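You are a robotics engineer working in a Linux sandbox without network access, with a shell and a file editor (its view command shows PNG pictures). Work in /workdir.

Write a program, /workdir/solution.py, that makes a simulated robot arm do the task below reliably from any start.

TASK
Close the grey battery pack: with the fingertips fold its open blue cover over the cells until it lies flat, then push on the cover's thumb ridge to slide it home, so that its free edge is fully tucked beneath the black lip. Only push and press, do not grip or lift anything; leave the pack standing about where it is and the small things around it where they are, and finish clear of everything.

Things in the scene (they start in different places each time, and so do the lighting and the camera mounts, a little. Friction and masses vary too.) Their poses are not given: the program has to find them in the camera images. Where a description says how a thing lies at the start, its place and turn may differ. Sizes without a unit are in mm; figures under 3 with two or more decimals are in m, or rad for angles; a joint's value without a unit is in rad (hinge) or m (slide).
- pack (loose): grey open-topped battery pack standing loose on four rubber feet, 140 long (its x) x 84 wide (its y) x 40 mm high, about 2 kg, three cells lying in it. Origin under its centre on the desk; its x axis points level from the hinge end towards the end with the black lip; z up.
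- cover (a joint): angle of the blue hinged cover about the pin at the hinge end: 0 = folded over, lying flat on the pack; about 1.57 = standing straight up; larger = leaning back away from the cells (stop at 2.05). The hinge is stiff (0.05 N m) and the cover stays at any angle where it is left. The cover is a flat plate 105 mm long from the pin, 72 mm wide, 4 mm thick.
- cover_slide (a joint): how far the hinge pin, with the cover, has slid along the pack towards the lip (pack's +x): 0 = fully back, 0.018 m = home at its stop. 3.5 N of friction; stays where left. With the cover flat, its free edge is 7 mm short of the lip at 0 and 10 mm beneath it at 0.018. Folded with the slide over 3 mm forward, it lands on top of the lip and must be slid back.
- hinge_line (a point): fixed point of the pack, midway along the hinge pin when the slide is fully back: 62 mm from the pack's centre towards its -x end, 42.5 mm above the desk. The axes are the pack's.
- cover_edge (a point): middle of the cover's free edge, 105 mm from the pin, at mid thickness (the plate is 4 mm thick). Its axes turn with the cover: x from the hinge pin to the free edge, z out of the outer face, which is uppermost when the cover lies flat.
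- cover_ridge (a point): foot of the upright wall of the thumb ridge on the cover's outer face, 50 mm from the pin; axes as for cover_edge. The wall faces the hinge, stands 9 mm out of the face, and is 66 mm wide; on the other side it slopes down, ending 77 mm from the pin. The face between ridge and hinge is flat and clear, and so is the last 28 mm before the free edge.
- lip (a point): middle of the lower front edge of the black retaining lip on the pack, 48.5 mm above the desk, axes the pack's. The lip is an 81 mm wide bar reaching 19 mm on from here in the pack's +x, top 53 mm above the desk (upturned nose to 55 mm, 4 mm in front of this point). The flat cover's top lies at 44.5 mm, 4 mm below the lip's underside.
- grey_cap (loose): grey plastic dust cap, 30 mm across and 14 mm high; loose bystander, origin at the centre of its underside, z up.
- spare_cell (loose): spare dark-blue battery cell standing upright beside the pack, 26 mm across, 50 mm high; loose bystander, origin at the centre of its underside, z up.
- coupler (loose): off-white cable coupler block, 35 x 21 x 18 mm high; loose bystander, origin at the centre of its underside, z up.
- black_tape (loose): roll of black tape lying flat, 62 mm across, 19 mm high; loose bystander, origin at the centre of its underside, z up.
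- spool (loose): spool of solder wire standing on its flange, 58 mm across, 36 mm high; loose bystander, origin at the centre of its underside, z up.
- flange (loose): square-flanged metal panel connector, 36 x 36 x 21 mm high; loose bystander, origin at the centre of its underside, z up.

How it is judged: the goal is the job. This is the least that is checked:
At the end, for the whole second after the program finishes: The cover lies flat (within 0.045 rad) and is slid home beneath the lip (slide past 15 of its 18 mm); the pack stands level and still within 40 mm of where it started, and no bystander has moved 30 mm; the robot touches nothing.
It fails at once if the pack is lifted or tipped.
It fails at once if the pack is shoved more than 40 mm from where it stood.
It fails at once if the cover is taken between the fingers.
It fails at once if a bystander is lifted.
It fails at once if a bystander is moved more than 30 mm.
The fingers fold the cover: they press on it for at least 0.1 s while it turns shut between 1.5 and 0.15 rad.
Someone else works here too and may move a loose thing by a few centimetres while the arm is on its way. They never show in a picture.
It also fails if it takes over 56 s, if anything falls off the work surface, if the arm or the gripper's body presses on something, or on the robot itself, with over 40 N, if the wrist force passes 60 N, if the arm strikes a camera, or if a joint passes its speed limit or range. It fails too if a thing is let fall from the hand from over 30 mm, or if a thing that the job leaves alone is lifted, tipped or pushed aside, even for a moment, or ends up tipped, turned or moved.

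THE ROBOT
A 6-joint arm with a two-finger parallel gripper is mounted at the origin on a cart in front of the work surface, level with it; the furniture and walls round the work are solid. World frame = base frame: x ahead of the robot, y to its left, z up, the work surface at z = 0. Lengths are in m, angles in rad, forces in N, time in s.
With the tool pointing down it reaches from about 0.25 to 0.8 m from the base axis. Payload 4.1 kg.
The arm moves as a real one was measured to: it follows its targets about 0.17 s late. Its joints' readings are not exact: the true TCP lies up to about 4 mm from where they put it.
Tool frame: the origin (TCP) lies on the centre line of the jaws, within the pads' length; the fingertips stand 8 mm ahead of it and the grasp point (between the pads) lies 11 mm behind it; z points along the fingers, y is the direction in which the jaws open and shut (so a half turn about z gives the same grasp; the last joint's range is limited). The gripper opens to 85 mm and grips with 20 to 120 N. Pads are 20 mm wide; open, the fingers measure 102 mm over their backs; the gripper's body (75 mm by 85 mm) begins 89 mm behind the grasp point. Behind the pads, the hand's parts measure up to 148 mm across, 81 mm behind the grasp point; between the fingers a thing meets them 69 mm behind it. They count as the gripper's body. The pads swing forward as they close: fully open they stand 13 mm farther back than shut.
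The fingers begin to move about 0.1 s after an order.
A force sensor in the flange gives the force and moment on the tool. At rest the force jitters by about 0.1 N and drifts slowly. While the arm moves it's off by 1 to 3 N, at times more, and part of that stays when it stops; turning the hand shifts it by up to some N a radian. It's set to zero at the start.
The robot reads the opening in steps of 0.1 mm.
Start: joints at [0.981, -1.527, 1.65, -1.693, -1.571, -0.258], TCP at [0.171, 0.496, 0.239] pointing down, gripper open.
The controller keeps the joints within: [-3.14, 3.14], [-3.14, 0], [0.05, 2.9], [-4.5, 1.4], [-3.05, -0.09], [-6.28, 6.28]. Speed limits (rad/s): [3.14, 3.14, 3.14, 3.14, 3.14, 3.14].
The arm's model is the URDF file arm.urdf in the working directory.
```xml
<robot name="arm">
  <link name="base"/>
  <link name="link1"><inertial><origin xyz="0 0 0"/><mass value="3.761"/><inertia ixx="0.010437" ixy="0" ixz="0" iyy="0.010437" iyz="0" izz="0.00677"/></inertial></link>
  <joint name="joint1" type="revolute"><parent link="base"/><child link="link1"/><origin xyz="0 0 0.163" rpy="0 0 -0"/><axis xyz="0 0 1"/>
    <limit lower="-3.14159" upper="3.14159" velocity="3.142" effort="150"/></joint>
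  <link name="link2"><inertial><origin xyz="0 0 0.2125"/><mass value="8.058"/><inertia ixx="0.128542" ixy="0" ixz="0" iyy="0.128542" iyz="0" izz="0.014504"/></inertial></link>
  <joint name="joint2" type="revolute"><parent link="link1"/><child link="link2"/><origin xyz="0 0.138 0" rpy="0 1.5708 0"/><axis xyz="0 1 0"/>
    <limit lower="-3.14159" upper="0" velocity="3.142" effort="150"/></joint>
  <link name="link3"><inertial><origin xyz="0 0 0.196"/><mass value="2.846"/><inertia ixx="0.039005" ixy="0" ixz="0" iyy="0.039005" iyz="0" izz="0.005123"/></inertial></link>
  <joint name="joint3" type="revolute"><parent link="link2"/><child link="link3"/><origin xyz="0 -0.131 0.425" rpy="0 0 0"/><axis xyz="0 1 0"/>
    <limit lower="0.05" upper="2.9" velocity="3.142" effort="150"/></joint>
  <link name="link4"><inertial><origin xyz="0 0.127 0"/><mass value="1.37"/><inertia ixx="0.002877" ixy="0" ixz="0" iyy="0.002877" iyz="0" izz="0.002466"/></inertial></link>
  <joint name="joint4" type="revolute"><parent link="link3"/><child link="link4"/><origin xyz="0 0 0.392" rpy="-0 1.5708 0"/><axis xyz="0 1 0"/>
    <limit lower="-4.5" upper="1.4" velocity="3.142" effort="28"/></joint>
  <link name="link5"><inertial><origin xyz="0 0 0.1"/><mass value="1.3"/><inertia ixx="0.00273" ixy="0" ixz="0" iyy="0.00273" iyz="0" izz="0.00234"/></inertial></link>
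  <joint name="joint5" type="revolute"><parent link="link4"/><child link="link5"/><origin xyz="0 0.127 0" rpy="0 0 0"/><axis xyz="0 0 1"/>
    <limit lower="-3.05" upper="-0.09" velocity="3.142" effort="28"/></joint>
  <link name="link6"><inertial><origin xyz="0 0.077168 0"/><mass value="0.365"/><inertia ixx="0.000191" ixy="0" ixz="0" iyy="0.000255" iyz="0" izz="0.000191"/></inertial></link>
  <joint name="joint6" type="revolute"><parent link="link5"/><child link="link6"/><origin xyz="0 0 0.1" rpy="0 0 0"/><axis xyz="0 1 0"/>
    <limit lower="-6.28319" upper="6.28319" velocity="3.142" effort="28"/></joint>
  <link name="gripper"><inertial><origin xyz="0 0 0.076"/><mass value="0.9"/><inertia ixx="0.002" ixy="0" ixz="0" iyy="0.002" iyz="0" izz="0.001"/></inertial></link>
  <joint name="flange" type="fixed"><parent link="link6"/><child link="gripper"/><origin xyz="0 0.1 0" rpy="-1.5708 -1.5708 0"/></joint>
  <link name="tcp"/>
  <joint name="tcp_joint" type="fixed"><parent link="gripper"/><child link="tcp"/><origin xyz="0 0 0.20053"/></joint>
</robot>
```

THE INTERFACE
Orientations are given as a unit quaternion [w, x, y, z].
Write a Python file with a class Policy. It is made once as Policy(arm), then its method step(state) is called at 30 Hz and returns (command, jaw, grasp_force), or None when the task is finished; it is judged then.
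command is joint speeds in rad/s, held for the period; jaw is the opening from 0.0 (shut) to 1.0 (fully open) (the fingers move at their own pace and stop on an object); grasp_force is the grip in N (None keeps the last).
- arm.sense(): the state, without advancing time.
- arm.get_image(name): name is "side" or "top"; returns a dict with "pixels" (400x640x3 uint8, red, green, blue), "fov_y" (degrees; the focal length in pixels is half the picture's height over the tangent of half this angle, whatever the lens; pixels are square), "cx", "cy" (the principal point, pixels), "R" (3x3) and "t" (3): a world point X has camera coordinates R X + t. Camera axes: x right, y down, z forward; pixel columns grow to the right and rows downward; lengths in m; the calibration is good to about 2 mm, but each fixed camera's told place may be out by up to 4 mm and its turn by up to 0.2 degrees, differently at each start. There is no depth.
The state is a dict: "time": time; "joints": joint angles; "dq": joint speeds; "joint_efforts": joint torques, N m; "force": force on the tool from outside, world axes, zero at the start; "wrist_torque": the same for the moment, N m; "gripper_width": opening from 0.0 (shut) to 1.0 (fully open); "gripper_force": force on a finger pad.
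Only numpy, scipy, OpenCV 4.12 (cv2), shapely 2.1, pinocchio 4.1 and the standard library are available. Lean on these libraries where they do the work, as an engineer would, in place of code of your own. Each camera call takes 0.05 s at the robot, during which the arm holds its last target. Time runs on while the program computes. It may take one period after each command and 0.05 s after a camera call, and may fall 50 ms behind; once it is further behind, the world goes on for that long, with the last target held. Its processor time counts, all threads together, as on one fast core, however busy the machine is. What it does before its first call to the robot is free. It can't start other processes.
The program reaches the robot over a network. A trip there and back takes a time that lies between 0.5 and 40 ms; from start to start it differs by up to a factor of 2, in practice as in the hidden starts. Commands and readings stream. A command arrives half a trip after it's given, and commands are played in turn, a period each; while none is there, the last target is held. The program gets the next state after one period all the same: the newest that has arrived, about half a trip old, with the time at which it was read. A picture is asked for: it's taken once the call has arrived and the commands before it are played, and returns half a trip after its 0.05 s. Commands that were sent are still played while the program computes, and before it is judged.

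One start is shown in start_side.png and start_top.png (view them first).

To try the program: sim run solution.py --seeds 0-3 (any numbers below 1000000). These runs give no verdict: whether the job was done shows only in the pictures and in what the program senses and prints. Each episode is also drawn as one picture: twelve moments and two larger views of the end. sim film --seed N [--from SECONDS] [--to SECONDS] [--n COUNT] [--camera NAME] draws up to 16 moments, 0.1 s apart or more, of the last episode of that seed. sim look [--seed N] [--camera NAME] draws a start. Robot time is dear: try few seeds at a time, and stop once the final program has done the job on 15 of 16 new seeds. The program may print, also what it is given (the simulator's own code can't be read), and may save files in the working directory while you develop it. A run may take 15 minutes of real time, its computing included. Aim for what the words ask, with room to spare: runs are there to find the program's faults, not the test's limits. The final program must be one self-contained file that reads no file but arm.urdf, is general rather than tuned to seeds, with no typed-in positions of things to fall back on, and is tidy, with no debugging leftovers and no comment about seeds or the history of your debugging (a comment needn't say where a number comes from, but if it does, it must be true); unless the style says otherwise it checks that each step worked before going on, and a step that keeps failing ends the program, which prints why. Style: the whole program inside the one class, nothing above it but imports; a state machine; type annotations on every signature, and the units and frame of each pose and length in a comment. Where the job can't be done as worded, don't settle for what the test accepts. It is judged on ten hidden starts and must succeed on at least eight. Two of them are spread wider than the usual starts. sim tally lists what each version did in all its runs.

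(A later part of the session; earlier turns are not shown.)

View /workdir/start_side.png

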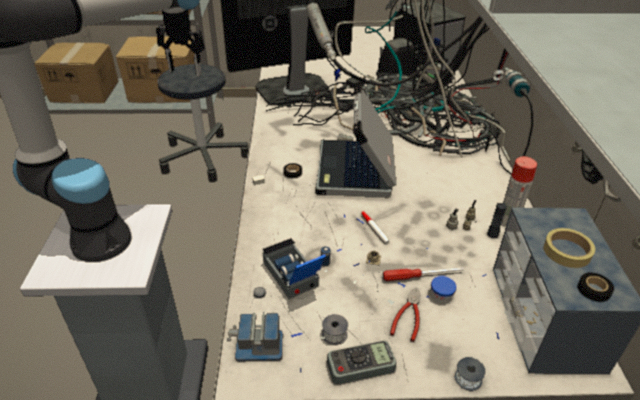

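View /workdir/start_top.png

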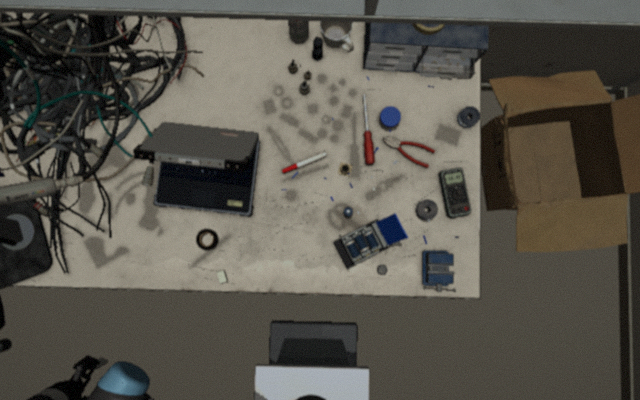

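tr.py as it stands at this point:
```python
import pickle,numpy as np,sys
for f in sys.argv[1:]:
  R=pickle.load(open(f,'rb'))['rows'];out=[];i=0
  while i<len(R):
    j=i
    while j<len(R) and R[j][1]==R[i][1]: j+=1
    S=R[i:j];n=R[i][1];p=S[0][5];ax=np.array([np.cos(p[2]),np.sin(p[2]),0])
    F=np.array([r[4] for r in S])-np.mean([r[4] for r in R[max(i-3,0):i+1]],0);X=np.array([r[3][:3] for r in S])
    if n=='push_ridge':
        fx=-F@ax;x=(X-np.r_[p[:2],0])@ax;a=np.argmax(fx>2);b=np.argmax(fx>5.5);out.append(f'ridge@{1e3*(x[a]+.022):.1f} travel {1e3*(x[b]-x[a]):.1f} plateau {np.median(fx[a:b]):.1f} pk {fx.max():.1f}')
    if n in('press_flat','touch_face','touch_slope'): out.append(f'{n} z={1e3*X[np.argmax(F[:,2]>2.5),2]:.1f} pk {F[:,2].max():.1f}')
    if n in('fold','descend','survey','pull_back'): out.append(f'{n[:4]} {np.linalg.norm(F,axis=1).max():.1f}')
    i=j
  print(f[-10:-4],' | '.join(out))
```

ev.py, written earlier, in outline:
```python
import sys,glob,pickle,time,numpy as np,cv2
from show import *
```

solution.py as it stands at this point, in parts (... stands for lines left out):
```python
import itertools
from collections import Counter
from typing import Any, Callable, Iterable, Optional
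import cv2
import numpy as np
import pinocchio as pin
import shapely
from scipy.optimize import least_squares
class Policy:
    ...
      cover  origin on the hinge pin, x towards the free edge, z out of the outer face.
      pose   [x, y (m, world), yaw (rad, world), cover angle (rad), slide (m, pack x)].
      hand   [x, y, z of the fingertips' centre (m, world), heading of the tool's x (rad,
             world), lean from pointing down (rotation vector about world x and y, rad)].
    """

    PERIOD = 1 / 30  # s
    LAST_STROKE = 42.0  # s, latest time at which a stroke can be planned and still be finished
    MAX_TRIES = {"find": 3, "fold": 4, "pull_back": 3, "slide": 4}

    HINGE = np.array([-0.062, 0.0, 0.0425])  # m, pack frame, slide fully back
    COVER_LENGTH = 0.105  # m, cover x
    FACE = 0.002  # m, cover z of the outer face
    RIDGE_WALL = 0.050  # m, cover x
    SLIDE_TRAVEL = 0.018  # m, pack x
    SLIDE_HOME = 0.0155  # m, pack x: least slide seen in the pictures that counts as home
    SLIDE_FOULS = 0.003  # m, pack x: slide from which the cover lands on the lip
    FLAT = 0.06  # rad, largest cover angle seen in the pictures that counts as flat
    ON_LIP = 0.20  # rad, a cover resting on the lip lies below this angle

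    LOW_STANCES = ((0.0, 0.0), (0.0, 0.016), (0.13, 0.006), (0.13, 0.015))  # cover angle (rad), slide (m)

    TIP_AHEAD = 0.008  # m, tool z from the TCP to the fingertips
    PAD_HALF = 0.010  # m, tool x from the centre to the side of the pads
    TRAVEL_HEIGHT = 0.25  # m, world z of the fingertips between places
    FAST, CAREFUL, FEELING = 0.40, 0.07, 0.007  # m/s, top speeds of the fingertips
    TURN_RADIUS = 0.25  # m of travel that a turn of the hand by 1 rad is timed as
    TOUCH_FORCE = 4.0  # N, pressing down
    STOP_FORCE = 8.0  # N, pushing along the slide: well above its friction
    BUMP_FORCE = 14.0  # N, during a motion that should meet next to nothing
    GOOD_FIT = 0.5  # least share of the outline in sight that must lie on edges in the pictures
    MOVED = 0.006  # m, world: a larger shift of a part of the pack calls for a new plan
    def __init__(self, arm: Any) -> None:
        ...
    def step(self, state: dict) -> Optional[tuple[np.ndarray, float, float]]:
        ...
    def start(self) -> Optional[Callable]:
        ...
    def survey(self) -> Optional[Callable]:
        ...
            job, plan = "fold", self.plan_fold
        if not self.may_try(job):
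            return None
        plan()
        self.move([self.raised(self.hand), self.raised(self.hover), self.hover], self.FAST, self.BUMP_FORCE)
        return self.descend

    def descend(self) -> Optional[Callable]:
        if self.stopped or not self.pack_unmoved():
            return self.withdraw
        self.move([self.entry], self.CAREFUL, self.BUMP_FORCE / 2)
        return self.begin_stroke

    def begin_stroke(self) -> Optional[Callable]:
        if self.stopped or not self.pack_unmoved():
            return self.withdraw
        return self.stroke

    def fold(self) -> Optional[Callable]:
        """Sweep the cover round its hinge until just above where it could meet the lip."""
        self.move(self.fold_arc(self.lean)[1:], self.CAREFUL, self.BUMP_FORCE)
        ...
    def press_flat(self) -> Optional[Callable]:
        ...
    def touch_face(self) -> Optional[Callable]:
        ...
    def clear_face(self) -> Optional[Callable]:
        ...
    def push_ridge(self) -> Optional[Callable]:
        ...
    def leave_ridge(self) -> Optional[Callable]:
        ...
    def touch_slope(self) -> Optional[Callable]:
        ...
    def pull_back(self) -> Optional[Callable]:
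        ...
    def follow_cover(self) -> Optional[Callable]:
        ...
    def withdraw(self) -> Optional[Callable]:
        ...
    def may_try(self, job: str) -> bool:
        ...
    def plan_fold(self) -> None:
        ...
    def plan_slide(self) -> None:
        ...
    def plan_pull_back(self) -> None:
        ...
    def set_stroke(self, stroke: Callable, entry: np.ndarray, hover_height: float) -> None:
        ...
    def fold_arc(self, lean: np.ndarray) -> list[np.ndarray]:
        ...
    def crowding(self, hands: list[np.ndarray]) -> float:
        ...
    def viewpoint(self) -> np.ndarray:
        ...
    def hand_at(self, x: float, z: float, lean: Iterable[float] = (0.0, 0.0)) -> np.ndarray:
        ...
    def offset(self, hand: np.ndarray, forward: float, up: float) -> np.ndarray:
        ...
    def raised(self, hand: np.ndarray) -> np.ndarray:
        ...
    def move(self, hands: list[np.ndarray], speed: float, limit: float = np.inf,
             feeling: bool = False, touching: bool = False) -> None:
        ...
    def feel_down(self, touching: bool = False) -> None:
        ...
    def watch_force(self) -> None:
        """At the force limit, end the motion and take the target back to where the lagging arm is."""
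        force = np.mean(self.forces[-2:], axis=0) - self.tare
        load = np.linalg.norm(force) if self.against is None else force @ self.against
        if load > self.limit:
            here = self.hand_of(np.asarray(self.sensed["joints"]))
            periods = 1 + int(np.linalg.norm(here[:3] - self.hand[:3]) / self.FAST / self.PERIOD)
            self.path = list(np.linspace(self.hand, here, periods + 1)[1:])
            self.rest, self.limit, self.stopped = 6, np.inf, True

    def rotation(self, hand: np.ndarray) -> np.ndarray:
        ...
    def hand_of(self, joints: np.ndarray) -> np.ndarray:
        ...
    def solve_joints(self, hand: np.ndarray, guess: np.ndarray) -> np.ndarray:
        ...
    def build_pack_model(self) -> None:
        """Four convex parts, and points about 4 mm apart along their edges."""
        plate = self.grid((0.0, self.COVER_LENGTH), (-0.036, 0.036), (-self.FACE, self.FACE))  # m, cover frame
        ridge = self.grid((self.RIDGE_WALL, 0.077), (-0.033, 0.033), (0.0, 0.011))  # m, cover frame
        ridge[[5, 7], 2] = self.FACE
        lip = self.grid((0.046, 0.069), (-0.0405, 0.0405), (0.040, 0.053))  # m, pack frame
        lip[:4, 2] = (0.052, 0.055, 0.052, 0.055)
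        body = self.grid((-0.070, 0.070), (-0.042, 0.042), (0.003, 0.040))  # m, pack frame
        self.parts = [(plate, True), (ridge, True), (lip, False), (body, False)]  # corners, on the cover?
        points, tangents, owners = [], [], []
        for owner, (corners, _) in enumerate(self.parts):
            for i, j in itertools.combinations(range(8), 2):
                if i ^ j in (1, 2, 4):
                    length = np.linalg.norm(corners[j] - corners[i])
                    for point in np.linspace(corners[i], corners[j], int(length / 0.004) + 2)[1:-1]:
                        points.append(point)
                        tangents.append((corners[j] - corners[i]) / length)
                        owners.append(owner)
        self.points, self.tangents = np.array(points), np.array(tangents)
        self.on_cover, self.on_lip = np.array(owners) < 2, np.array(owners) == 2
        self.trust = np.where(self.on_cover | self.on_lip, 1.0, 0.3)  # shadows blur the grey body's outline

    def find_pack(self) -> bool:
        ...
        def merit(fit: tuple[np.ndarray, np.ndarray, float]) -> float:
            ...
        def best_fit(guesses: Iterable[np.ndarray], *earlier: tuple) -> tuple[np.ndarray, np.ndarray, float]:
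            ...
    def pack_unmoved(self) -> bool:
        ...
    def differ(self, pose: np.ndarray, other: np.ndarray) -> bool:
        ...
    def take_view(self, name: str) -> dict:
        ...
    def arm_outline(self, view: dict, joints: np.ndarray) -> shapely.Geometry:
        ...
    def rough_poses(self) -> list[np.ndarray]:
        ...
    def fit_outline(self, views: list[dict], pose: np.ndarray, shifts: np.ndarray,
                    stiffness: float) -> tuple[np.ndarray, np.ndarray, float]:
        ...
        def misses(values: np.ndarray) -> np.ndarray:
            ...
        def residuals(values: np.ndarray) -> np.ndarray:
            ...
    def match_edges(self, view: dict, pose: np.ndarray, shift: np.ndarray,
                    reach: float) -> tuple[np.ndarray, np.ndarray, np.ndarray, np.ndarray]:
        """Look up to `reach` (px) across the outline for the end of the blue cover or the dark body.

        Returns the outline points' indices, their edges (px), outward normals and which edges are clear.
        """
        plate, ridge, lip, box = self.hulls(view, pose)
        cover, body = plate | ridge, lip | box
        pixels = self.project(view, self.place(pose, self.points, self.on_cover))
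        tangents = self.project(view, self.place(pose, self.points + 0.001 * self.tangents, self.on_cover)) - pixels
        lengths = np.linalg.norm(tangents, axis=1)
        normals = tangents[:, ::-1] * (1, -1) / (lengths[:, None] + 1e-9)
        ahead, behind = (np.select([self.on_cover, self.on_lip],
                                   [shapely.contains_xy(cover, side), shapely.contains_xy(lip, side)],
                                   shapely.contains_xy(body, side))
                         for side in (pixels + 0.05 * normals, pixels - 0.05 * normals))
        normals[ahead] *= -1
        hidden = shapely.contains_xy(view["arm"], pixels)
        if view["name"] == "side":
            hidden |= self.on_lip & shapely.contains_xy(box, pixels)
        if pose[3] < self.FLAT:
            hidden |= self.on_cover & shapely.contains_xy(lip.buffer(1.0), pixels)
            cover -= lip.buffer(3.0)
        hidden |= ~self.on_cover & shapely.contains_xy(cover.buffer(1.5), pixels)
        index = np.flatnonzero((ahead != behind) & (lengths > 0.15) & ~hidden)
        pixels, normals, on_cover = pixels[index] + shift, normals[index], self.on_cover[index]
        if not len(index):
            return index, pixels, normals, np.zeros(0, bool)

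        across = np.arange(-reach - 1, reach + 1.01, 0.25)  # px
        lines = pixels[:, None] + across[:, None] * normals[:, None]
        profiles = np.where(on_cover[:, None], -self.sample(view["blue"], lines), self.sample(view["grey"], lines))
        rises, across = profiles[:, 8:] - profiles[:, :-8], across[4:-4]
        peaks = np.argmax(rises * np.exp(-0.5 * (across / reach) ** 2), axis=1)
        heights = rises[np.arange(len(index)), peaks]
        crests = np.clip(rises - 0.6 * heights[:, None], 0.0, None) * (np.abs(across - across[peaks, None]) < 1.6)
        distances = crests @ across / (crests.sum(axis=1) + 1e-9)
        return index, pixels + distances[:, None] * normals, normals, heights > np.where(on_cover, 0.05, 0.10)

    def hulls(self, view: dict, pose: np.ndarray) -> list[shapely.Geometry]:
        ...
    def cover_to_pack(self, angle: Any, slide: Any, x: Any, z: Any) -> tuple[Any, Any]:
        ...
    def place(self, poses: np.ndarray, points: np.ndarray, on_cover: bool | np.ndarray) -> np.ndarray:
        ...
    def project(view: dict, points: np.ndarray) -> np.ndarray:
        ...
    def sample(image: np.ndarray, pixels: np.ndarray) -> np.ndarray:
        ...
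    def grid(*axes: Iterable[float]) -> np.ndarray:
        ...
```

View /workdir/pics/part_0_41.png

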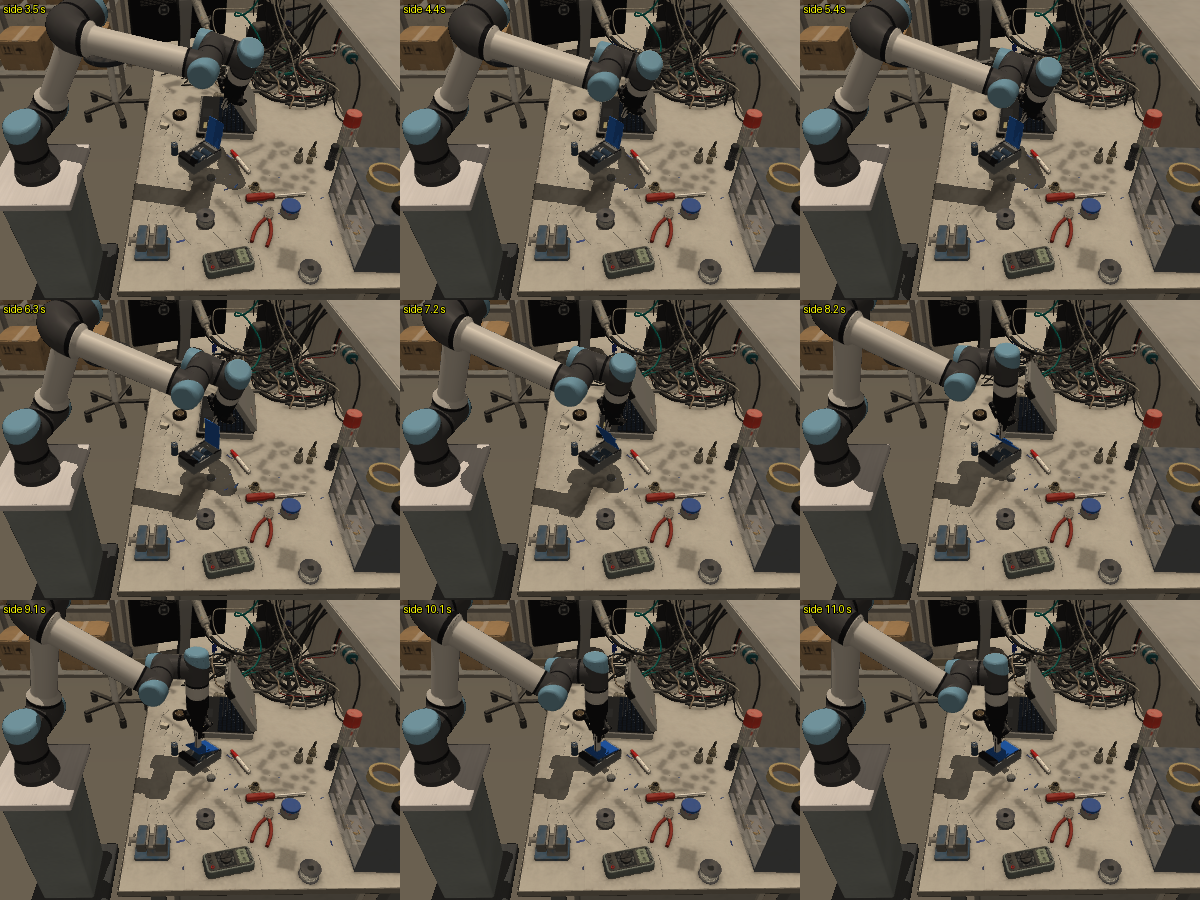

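```bash
cd /workdir; python3 - <<'E'
s=open('solution.py').read()
def rep(a,b):
    global s
    assert s.count(a)==1,a
    s=s.replace(a,b)
rep('''            here = self.hand_of(''','''            if self.against is None:
                print(f"Stopped by an unexpected force of {load:.0f} N.")
            here = self.hand_of(''')
rep('''rests below this angle''' if 0 else '''lies below this angle

    LOW_STANCES = ((0.0, 0.0), (0.0, 0.016), (0.13, 0.006), (0.13, 0.015))  # cover angle (rad), slide (m)
''','''lies below this angle
    # Ways a folded cover can lie, as (angle in rad, slide in m along pack x): flat or on the lip.
    LOW_STANCES = ((0.0, 0.0), (0.0, 0.016), (0.13, 0.006), (0.13, 0.015))
''')
rep('''    def descend(self) -> Optional[Callable]:
''','''    def descend(self) -> Optional[Callable]:
        """Go down from the hover, unless someone has moved the pack meanwhile."""
''')
rep('''    def begin_stroke(self) -> Optional[Callable]:
''','''    def begin_stroke(self) -> Optional[Callable]:
        """Take a last look just before touching."""
''')
open('solution.py','w').write(s)
E
sim run solution.py --seeds 100-107
```

```text
seed 100: ran (46.58 s, 4.01 s of it while the program computed)
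  peaks (forces smoothed over 0.04 s; joint_speed as a share of its limit): {'wrist_N': 11.85, 'joint_speed': 0.38}
  printed:
    0.0 s: pack at [0.467 0.084] m, yaw 4.77 rad, cover at 1.987 rad, slide -2.7 mm
    12.0 s: pack at [0.467 0.087] m, yaw 4.77 rad, cover at -0.000 rad, slide 2.5 mm
    25.8 s: pack at [0.468 0.08 ] m, yaw 4.77 rad, cover at 0.234 rad, slide 12.4 mm
    The pack seems to have been moved: looking again.
    30.9 s: pack at [0.468 0.08 ] m, yaw 4.77 rad, cover at 0.233 rad, slide 12.2 mm
    39.3 s: pack at [0.468 0.08 ] m, yaw 4.77 rad, cover at 0.232 rad, slide 12.5 mm
    The pack seems to have been moved: looking again.
    44.6 s: pack at [0.468 0.08 ] m, yaw 4.78 rad, cover at 0.233 rad, slide 12.4 mm
    Giving up: step 'fold' did not work in 4 tries.
seed 101: ran (28.7 s, 1.82 s of it while the program computed)
  peaks (forces smoothed over 0.04 s; joint_speed as a share of its limit): {'wrist_N': 10.75, 'joint_speed': 0.31}
  printed:
    0.0 s: pack at [ 0.56  -0.031] m, yaw 4.16 rad, cover at 1.749 rad, slide 0.1 mm
    11.8 s: pack at [ 0.561 -0.031] m, yaw 4.17 rad, cover at 0.000 rad, slide 3.0 mm
    26.5 s: pack at [ 0.561 -0.032] m, yaw 4.17 rad, cover at 0.000 rad, slide 19.6 mm
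    Done: the cover lies flat and is slid home.
seed 102: ran (28.45 s, 1.8 s of it while the program computed)
  peaks (forces smoothed over 0.04 s; joint_speed as a share of its limit): {'wrist_N': 12.7, 'joint_speed': 0.48}
  printed:
    0.0 s: pack at [0.538 0.011] m, yaw 5.30 rad, cover at 1.928 rad, slide -1.4 mm
    12.3 s: pack at [0.538 0.012] m, yaw 5.30 rad, cover at 0.000 rad, slide 0.9 mm
    26.3 s: pack at [0.538 0.012] m, yaw 5.30 rad, cover at 0.000 rad, slide 18.4 mm
    Done: the cover lies flat and is slid home.
seed 103: ran (28.96 s, 1.81 s of it while the program computed)
  peaks (forces smoothed over 0.04 s; joint_speed as a share of its limit): {'wrist_N': 13.58, 'joint_speed': 0.52}
  printed:
    0.0 s: pack at [ 0.592 -0.058] m, yaw 5.81 rad, cover at 1.659 rad, slide -2.1 mm
    11.6 s: pack at [ 0.593 -0.055] m, yaw 5.79 rad, cover at 0.000 rad, slide 3.0 mm
    26.8 s: pack at [ 0.593 -0.055] m, yaw 5.79 rad, cover at 0.000 rad, slide 19.4 mm
    Done: the cover lies flat and is slid home.
seed 104: ran (28.53 s, 1.79 s of it while the program computed)
  peaks (forces smoothed over 0.04 s; joint_speed as a share of its limit): {'wrist_N': 10.59, 'joint_speed': 0.32}
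  printed:
    0.0 s: pack at [0.494 0.019] m, yaw 4.05 rad, cover at 1.829 rad, slide -0.2 mm
    11.8 s: pack at [0.495 0.019] m, yaw 4.05 rad, cover at 0.000 rad, slide 2.1 mm
    26.3 s: pack at [0.495 0.018] m, yaw 4.05 rad, cover at 0.000 rad, slide 18.7 mm
    Done: the cover lies flat and is slid home.
seed 105: ran (28.18 s, 1.63 s of it while the program computed)
  peaks (forces smoothed over 0.04 s; joint_speed as a share of its limit): {'wrist_N': 15.06, 'joint_speed': 0.3}
  printed:
    0.0 s: pack at [ 0.601 -0.006] m, yaw 6.20 rad, cover at 1.779 rad, slide -0.9 mm
    12.3 s: pack at [ 0.601 -0.005] m, yaw 6.18 rad, cover at 0.000 rad, slide 2.2 mm
    26.1 s: pack at [ 0.602 -0.005] m, yaw 6.18 rad, cover at 0.000 rad, slide 19.4 mm
    Done: the cover lies flat and is slid home.
seed 106: ran (29.07 s, 1.63 s of it while the program computed)
  peaks (forces smoothed over 0.04 s; joint_speed as a share of its limit): {'wrist_N': 11.27, 'joint_speed': 0.43}
  printed:
    0.0 s: pack at [ 0.478 -0.048] m, yaw 2.17 rad, cover at 1.750 rad, slide 0.5 mm
    12.4 s: pack at [ 0.479 -0.05 ] m, yaw 2.17 rad, cover at -0.000 rad, slide 4.1 mm
    27.0 s: pack at [ 0.479 -0.049] m, yaw 2.17 rad, cover at -0.000 rad, slide 21.4 mm
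    Done: the cover lies flat and is slid home.
seed 107: ran (29.08 s, 1.69 s of it while the program computed)
  peaks (forces smoothed over 0.04 s; joint_speed as a share of its limit): {'wrist_N': 13.37, 'joint_speed': 0.31}
  printed:
    0.0 s: pack at [ 0.599 -0.151] m, yaw 6.02 rad, cover at 1.988 rad, slide 0.4 mm
    13.0 s: pack at [ 0.599 -0.151] m, yaw 6.01 rad, cover at 0.000 rad, slide 3.5 mm
    26.8 s: pack at [ 0.599 -0.151] m, yaw 6.01 rad, cover at 0.000 rad, slide 20.4 mm
    Done: the cover lies flat and is slid home.
seed 100 drawn, picture: /workdir/pics/film_67_100.png
seed 101 drawn, picture: /workdir/pics/film_67_101.png
seed 102 drawn, picture: /workdir/pics/film_67_102.png
seed 103 drawn, picture: /workdir/pics/film_67_103.png
seed 104 drawn, picture: /workdir/pics/film_67_104.png
seed 105 drawn, picture: /workdir/pics/film_67_105.png
seed 106 drawn, picture: /workdir/pics/film_67_106.png
seed 107 drawn, picture: /workdir/pics/film_67_107.png
8 run
```

```bash
cd /workdir; mv logs/* old/; sed 's/LAST_STROKE = 42.0/LAST_STROKE = 20.0/' solution.py | cat - logger.txt > dev.py; sim run dev.py --seeds 100 | grep -v '^      [0-9.]* [a-z_]* $'; python3 tr.py logs/*.pkl; python3 show.py logs/*.pkl
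```

View /workdir/pics/z.png

```text
seed 100: ran (27.87 s, 1.81 s of it while the program computed)
  peaks (forces smoothed over 0.04 s; joint_speed as a share of its limit): {'wrist_N': 11.85, 'joint_speed': 0.38}
  printed:
       fit [ 4.6420e-01  8.3700e-02  4.7315e+00  1.9873e+00 -3.0000e-03] 0.71
       fit [ 0.4343 -0.324   4.7241  0.4344  0.022 ] 0.41
       fit [ 4.6400e-01  8.3600e-02  4.7287e+00  1.9884e+00 -3.0000e-03] 0.71
       fit [ 4.6720e-01  8.4200e-02  4.7696e+00  1.9873e+00 -2.7000e-03] 0.77
    0.0 s: pack at [0.467 0.084] m, yaw 4.77 rad, cover at 1.987 rad, slide -2.7 mm
       check [ 0.0001 -0.0008  0.0019 -0.005  -0.0003] 0.74
       check [-0.0001 -0.0001  0.0012 -0.0075 -0.0003] 0.69
      4.8 fold [0. 0.]
       fit [ 4.6710e-01  8.7400e-02  4.7705e+00 -0.0000e+00  2.4000e-03] 0.8
       fit [ 0.4342 -0.3239  4.7253  0.4349  0.022 ] 0.41
       fit [ 4.6710e-01  8.7400e-02  4.7704e+00 -0.0000e+00  2.4000e-03] 0.8
       fit [ 4.6710e-01  8.7400e-02  4.7705e+00 -0.0000e+00  2.4000e-03] 0.8
       fit [ 4.6710e-01  8.7400e-02  4.7705e+00 -0.0000e+00  2.4000e-03] 0.8
       fit [ 4.6710e-01  8.7400e-02  4.7704e+00 -0.0000e+00  2.4000e-03] 0.8
       fit [ 4.6740e-01  8.1400e-02  4.7711e+00  1.2000e-01 -3.0000e-03] 0.79
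       fit [ 4.6740e-01  8.1400e-02  4.7711e+00  1.2000e-01 -3.0000e-03] 0.79
    12.1 s: pack at [0.467 0.087] m, yaw 4.77 rad, cover at -0.000 rad, slide 2.4 mm
       check [ 0.0001  0.0001 -0.0007 -0.      0.0003] 0.76
       check [ 0.0001  0.0001 -0.0016  0.      0.0004] 0.74
       fit [ 0.4675  0.0811  4.7757 -0.      0.0129] 0.77
       fit [ 0.835  -0.2249  3.3329  0.1529  0.0141] 0.22
       fit [ 0.4674  0.0828  4.7736 -0.      0.0147] 0.73
       fit [ 0.4674  0.0832  4.7733 -0.      0.0151] 0.7
       fit [ 0.4674  0.0825  4.774  -0.      0.0144] 0.73
       fit [ 0.4674  0.0828  4.7738 -0.      0.0147] 0.72
       fit [0.4676 0.0801 4.7752 0.2334 0.0123] 0.8
       fit [0.4676 0.0801 4.7753 0.2334 0.0123] 0.8
    25.8 s: pack at [0.468 0.08 ] m, yaw 4.78 rad, cover at 0.233 rad, slide 12.3 mm
    Giving up: no time is left for step 'fold'.
    logs/r1799221605584457985.pkl
seed 100 drawn, picture: /workdir/pics/film_68_100.png
1 run
457985 surv 3.2 | desc 1.0 | fold 1.6 | press_flat z=46.3 pk 5.9 | surv 3.2 | desc 0.8 | touch_face z=42.7 pk 12.5 | ridge@-2.8 travel 17.3 plateau 3.9 pk 11.6 | surv 0.2
```

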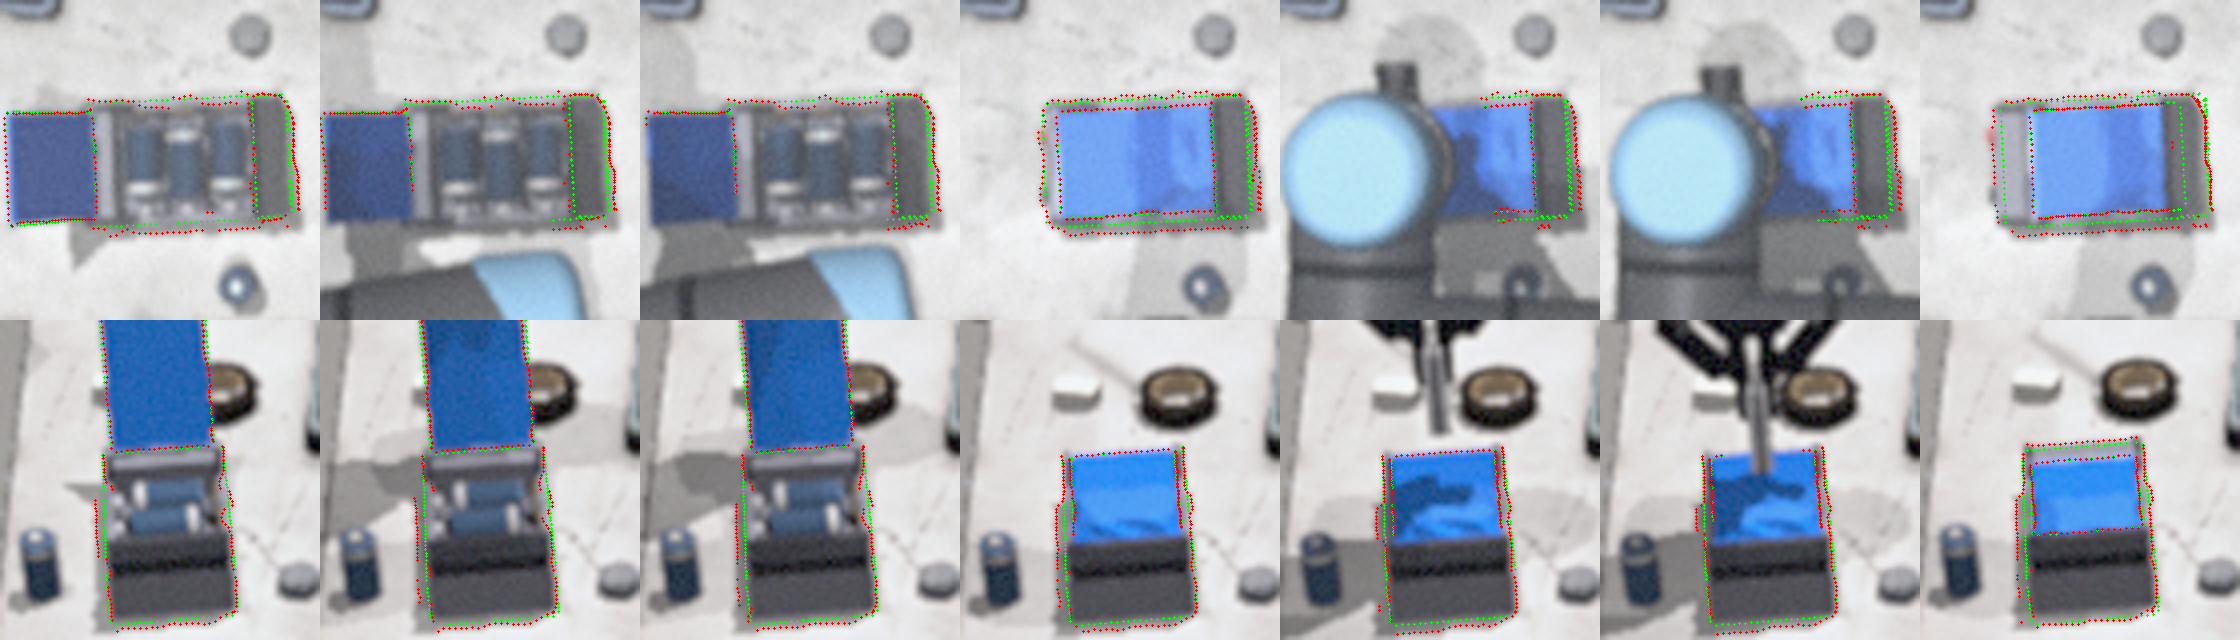

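```bash
cd /workdir; python3 - <<'E'
s=open('solution.py').read()
def rep(a,b):
    global s
    assert s.count(a)==1,a
    s=s.replace(a,b)
rep('''        self.trust = np.where(self.on_cover | self.on_lip, 1.0, 0.3)  # shadows blur the grey body's outline
''','''        self.on_nose = self.on_lip & (self.points[:, 0] < lip[0, 0] + 1e-6)
        self.trust = np.where(self.on_cover | self.on_nose, 1.0, 0.3)  # shadows blur the outline against the desk
''')
rep('''        if view["name"] == "side":
            hidden |= self.on_lip & shapely.contains_xy(box, pixels)
        if pose[3] < self.FLAT:
''','''        bounds_blue = self.on_nose & (pose[3] < self.FLAT)  # a flat cover's blue ends at the lip's nose
        if view["name"] == "side":
            hidden |= self.on_lip & ~bounds_blue & shapely.contains_xy(box, pixels)
        if pose[3] < self.FLAT:
''')
rep('''        pixels, normals, on_cover = pixels[index] + shift, normals[index], self.on_cover[index]
''','''        pixels, normals = pixels[index] + shift, normals[index]
        on_cover, bounds_blue = self.on_cover[index], bounds_blue[index]
''')
rep('''        profiles = np.where(on_cover[:, None], -self.sample(view["blue"], lines), self.sample(view["grey"], lines))
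''','''        blue = self.sample(view["blue"], lines)
        profiles = np.select([on_cover[:, None], bounds_blue[:, None]], [-blue, blue], self.sample(view["grey"], lines))
''')
open('solution.py','w').write(s)
E
export OMP_NUM_THREADS=1 OPENBLAS_NUM_THREADS=1
cat > ev2.py <<'E'
from ev import *
for name,P,vs in sets(sys.argv[1:]):
    it=iter(vs);P.take_view=lambda n:next(it);fits=[];fo=P.fit_outline
    P.fit_outline=lambda *a:(fits.append(fo(*a)),fits[-1])[1]
    ok=P.find_pack();p=P.pose
    riv=[f for f in fits if abs(f[0][3]-p[3])>.08 or abs(f[0][4]-p[4])>.004 or np.linalg.norm(f[0][:2]-p[:2])>.004]
    r=max(riv,key=lambda f:f[2]) if riv else (np.zeros(5),0,0)
    print(name[-10:],ok,f'{p[0]:.4f} {p[1]:.4f} yaw {p[2]:.2f} ang {p[3]:.2f} s {p[4]*1e3:.1f} q {P.quality:.2f} | rival {r[0][3]:.2f} {r[0][4]*1e3:.1f} d{np.linalg.norm(r[0][:2]-p[:2])*1e3:.0f} q {r[2]:.2f}')
E
cp logs/* old/; F=(old/*.pkl); python3 ev2.py ${F[@]:0:7} >o1 & python3 ev2.py ${F[@]:7:5} >o2 & python3 ev2.py ${F[@]:12} > o3 & python3 ev2.py data/*.pkl >o4; wait; cat o1 o2 o3; sort -k11 -n o4 | head -8
```

```text
757235@0 True 0.5632 0.0799 yaw 3.53 ang 1.87 s -2.4 q 0.93 | rival 0.29 22.0 d5 q 0.41
757235@13 True 0.5648 0.0794 yaw 3.53 ang -0.00 s 1.2 q 0.92 | rival 0.12 1.7 d2 q 0.81
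757235@27 True 0.5634 0.0788 yaw 3.53 ang 0.00 s 17.2 q 0.92 | rival 0.33 17.4 d4 q 0.67
025692@0 True 0.5635 -0.0850 yaw 0.78 ang 1.93 s 1.1 q 0.84 | rival 0.00 1.6 d4 q 0.33
025692@13 True 0.5589 -0.0854 yaw 0.80 ang 0.00 s 11.9 q 0.81 | rival -0.00 3.5 d2 q 0.79
025692@26 True 0.5623 -0.0828 yaw 0.80 ang -0.00 s 20.3 q 0.91 | rival 0.12 4.8 d3 q 0.68
025692@30 True 0.5622 -0.0829 yaw 0.80 ang -0.00 s 20.3 q 0.90 | rival 0.12 4.9 d3 q 0.68
025692@33 True 0.5623 -0.0828 yaw 0.80 ang -0.00 s 20.2 q 0.91 | rival 0.12 4.9 d3 q 0.69
025692@37 True 0.5623 -0.0828 yaw 0.80 ang -0.00 s 20.3 q 0.90 | rival 0.12 4.9 d3 q 0.67
348303@0 True 0.4781 -0.0331 yaw 4.32 ang 1.81 s -1.0 q 0.93 | rival 1.80 16.4 d305 q 0.25
348303@11 True 0.4782 -0.0329 yaw 4.33 ang -0.00 s 3.0 q 0.94 | rival 0.12 2.2 d1 q 0.94
348303@25 True 0.4778 -0.0342 yaw 4.33 ang -0.00 s 17.7 q 0.96 | rival 0.24 6.9 d3 q 0.73
223176@0 True 0.5657 -0.0556 yaw 1.11 ang 1.86 s 0.3 q 0.80 | rival 1.16 5.8 d288 q 0.28
223176@13 True 0.5634 -0.0581 yaw 1.13 ang -0.00 s 4.8 q 0.83 | rival 0.12 2.3 d3 q 0.78
223176@25 True 0.5647 -0.0559 yaw 1.13 ang -0.00 s 20.2 q 0.89 | rival -0.00 1.6 d0 q 0.75
536034@0 True 0.6245 -0.0912 yaw 0.51 ang 1.93 s -0.0 q 0.91 | rival 1.17 2.7 d313 q 0.30
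536034@12 True 0.6229 -0.0932 yaw 0.52 ang -0.00 s 3.9 q 0.85 | rival 0.12 3.8 d2 q 0.73
536034@26 True 0.6252 -0.0919 yaw 0.52 ang -0.00 s 18.9 q 0.90 | rival 0.12 2.7 d2 q 0.64
813574@0 True 0.5441 -0.1002 yaw 3.04 ang 1.67 s -1.4 q 0.87 | rival -0.00 -3.0 d349 q 0.16
813574@12 True 0.5463 -0.1000 yaw 3.06 ang 0.00 s 3.7 q 0.92 | rival 0.12 2.0 d2 q 0.83
813574@26 True 0.5439 -0.0998 yaw 3.06 ang 0.00 s 18.7 q 0.90 | rival 0.12 4.4 d2 q 0.69
813574@30 True 0.5439 -0.0998 yaw 3.06 ang 0.00 s 18.7 q 0.90 | rival 0.12 4.4 d2 q 0.69
813574@40 True 0.5439 -0.0999 yaw 3.06 ang 0.00 s 18.6 q 0.89 | rival 0.12 4.4 d2 q 0.69
190370@0 True 0.4781 -0.0331 yaw 4.32 ang 1.81 s -1.0 q 0.93 | rival 1.80 16.4 d305 q 0.25
190370@10 True 0.4789 -0.0327 yaw 4.32 ang 1.04 s 5.9 q 0.92 | rival 1.80 16.8 d307 q 0.28
190370@18 True 0.4791 -0.0325 yaw 4.33 ang 0.15 s 5.9 q 0.96 | rival 0.00 4.2 d3 q 0.93
190370@28 True 0.4793 -0.0328 yaw 4.34 ang 0.12 s 5.1 q 0.96 | rival 0.00 3.3 d3 q 0.95
190370@38 True 0.4783 -0.0323 yaw 4.33 ang -0.00 s 3.1 q 0.91 | rival 0.12 1.3 d2 q 0.94
190370@53 True 0.4778 -0.0342 yaw 4.33 ang -0.00 s 17.7 q 0.97 | rival 0.24 6.9 d3 q 0.72
235088@0 True 0.6245 -0.0912 yaw 0.51 ang 1.93 s -0.0 q 0.91 | rival 1.17 2.7 d313 q 0.30
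235088@11 True 0.6241 -0.0928 yaw 0.51 ang 0.98 s 10.0 q 0.92 | rival 1.17 5.9 d316 q 0.28
235088@19 True 0.6237 -0.0927 yaw 0.52 ang 0.12 s 11.2 q 0.93 | rival 0.00 2.9 d8 q 0.67
235088@29 True 0.6243 -0.0928 yaw 0.52 ang 0.12 s 6.1 q 0.94 | rival 0.00 3.5 d3 q 0.76
235088@40 True 0.6227 -0.0934 yaw 0.52 ang -0.00 s 3.7 q 0.84 | rival 0.12 3.4 d2 q 0.73
235088@54 True 0.6251 -0.0919 yaw 0.52 ang -0.00 s 19.1 q 0.91 | rival 0.12 2.7 d2 q 0.65
270006@0 True 0.4956 -0.1631 yaw 5.58 ang 1.89 s 1.2 q 0.90 | rival -0.00 9.7 d339 q 0.18
270006@5 True 0.4956 -0.1632 yaw 5.58 ang 1.89 s 1.1 q 0.90 | rival -0.00 10.1 d339 q 0.19
270006@17 True 0.4964 -0.1643 yaw 5.57 ang 0.00 s 2.4 q 0.91 | rival 0.12 2.8 d2 q 0.81
270006@21 True 0.4963 -0.1642 yaw 5.57 ang 0.00 s 2.4 q 0.91 | rival 0.12 2.9 d2 q 0.82
270006@35 True 0.4969 -0.1649 yaw 5.57 ang 0.00 s 18.4 q 0.90 | rival 0.28 11.6 d4 q 0.58
609557@0 True 0.6245 -0.0912 yaw 0.51 ang 1.93 s -0.0 q 0.91 | rival 1.17 2.7 d313 q 0.30
609557@11 True 0.6241 -0.0928 yaw 0.51 ang 0.98 s 10.0 q 0.92 | rival 1.17 5.9 d316 q 0.28
609557@19 True 0.6237 -0.0927 yaw 0.52 ang 0.12 s 11.2 q 0.93 | rival 0.00 2.9 d8 q 0.67
609557@35 True 0.6227 -0.0933 yaw 0.52 ang -0.00 s 3.8 q 0.84 | rival 0.12 3.5 d2 q 0.72
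609557@48 True 0.6251 -0.0919 yaw 0.52 ang -0.00 s 19.0 q 0.91 | rival 0.12 2.8 d2 q 0.64
262916@0 True 0.4781 -0.0331 yaw 4.32 ang 1.81 s -1.0 q 0.93 | rival 1.80 16.4 d305 q 0.25
262916@10 True 0.4789 -0.0327 yaw 4.32 ang 1.03 s 5.7 q 0.92 | rival 1.80 16.6 d306 q 0.26
262916@18 True 0.4790 -0.0326 yaw 4.33 ang 0.15 s 5.9 q 0.97 | rival 0.00 4.2 d2 q 0.93
262916@30 True 0.4783 -0.0324 yaw 4.33 ang -0.00 s 3.0 q 0.92 | rival 0.12 1.3 d2 q 0.94
262916@44 True 0.4779 -0.0342 yaw 4.33 ang -0.00 s 17.6 q 0.96 | rival 0.24 6.9 d3 q 0.72
333936@0 True 0.5128 -0.1087 yaw 5.44 ang 1.67 s -0.0 q 0.71 | rival 0.12 18.9 d341 q 0.23
333936@12 True 0.5126 -0.1090 yaw 5.43 ang 0.00 s 2.8 q 0.91 | rival 0.12 2.3 d2 q 0.90
333936@26 True 0.5139 -0.1110 yaw 5.43 ang 0.00 s 17.6 q 0.85 | rival 0.13 14.6 d3 q 0.68
183937@0 True 0.4683 0.1537 yaw 2.53 ang 1.67 s 3.2 q 0.84 | rival 0.12 20.7 d522 q 0.20
183937@12 True 0.4697 0.1546 yaw 2.49 ang -0.00 s 5.0 q 0.88 | rival 0.12 5.6 d2 q 0.79
183937@26 True 0.4680 0.1559 yaw 2.49 ang 0.00 s 19.9 q 0.95 | rival 0.12 3.2 d2 q 0.72
929799@0 True 0.5649 -0.1242 yaw 2.41 ang 1.91 s -1.0 q 0.79 | rival -0.00 -3.0 d357 q 0.26
929799@13 True 0.5677 -0.1230 yaw 2.39 ang -0.00 s 2.4 q 0.83 | rival 0.12 3.8 d2 q 0.79
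929799@28 True 0.5672 -0.1223 yaw 2.39 ang 0.00 s 19.3 q 0.90 | rival 0.12 20.8 d2 q 0.73
668664@0 True 0.6062 -0.1235 yaw 5.13 ang 1.70 s -3.0 q 0.67 | rival 0.16 -1.8 d237 q 0.23
668664@12 True 0.6069 -0.1257 yaw 5.11 ang 0.12 s 0.9 q 0.89 | rival 0.00 3.8 d2 q 0.76
668664@27 True 0.6086 -0.1253 yaw 5.13 ang 0.00 s 18.2 q 0.83 | rival 0.25 8.5 d3 q 0.70
578708@0 True 0.5746 0.0517 yaw 3.89 ang 1.77 s -1.0 q 0.85 | rival 0.27 -0.7 d373 q 0.26
578708@13 True 0.5749 0.0515 yaw 3.89 ang 0.00 s 1.1 q 0.94 | rival 0.12 -0.1 d3 q 0.90
578708@28 True 0.5744 0.0509 yaw 3.89 ang 0.00 s 17.3 q 0.94 | rival 0.26 15.8 d3 q 0.69
526758@0 True 0.5695 0.0663 yaw 2.74 ang 1.94 s 0.5 q 0.93 | rival -0.00 -3.0 d196 q 0.16
526758@13 True 0.5711 0.0673 yaw 2.73 ang -0.00 s 3.2 q 0.90 | rival 0.12 2.4 d3 q 0.80
526758@28 True 0.5695 0.0681 yaw 2.73 ang -0.00 s 19.6 q 0.93 | rival 0.12 4.6 d3 q 0.72
457985@0 True 0.4673 0.0858 yaw 4.77 ang 1.99 s -1.1 q 0.85 | rival 0.43 21.1 d412 q 0.35
457985@12 True 0.4671 0.0873 yaw 4.77 ang -0.00 s 2.4 q 0.87 | rival 0.12 0.4 d2 q 0.89
457985@26 True 0.4672 0.0859 yaw 4.77 ang -0.00 s 17.8 q 0.86 | rival 0.23 13.0 d5 q 0.81
095209.pkl True 0.5899 -0.0608 yaw 3.73 ang 1.76 s -1.2 q 0.91 | rival 0.37 22.0 d16 q 0.26
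097564.pkl True 0.5128 -0.1087 yaw 5.44 ang 1.67 s 0.0 q 0.71 | rival 0.12 19.0 d341 q 0.21
117981.pkl True 0.5745 0.0517 yaw 3.89 ang 1.78 s -1.0 q 0.85 | rival 0.27 -0.2 d373 q 0.26
123003.pkl True 0.5211 0.0757 yaw 0.26 ang 1.89 s -1.2 q 0.84 | rival 0.12 19.5 d428 q 0.19
143048.pkl True 0.5431 0.0423 yaw 2.64 ang 1.86 s -1.9 q 0.89 | rival 0.12 21.8 d392 q 0.21
158475.pkl True 0.5468 -0.0814 yaw 1.61 ang 1.97 s -1.4 q 0.90 | rival -0.00 3.2 d2 q 0.49
203417.pkl True 0.5317 0.0183 yaw 3.02 ang 1.72 s -2.6 q 0.82 | rival -0.00 -1.8 d370 q 0.21
203891.pkl True 0.5825 -0.0553 yaw 0.05 ang 1.83 s 0.6 q 0.87 | rival -0.00 -1.8 d287 q 0.22
```

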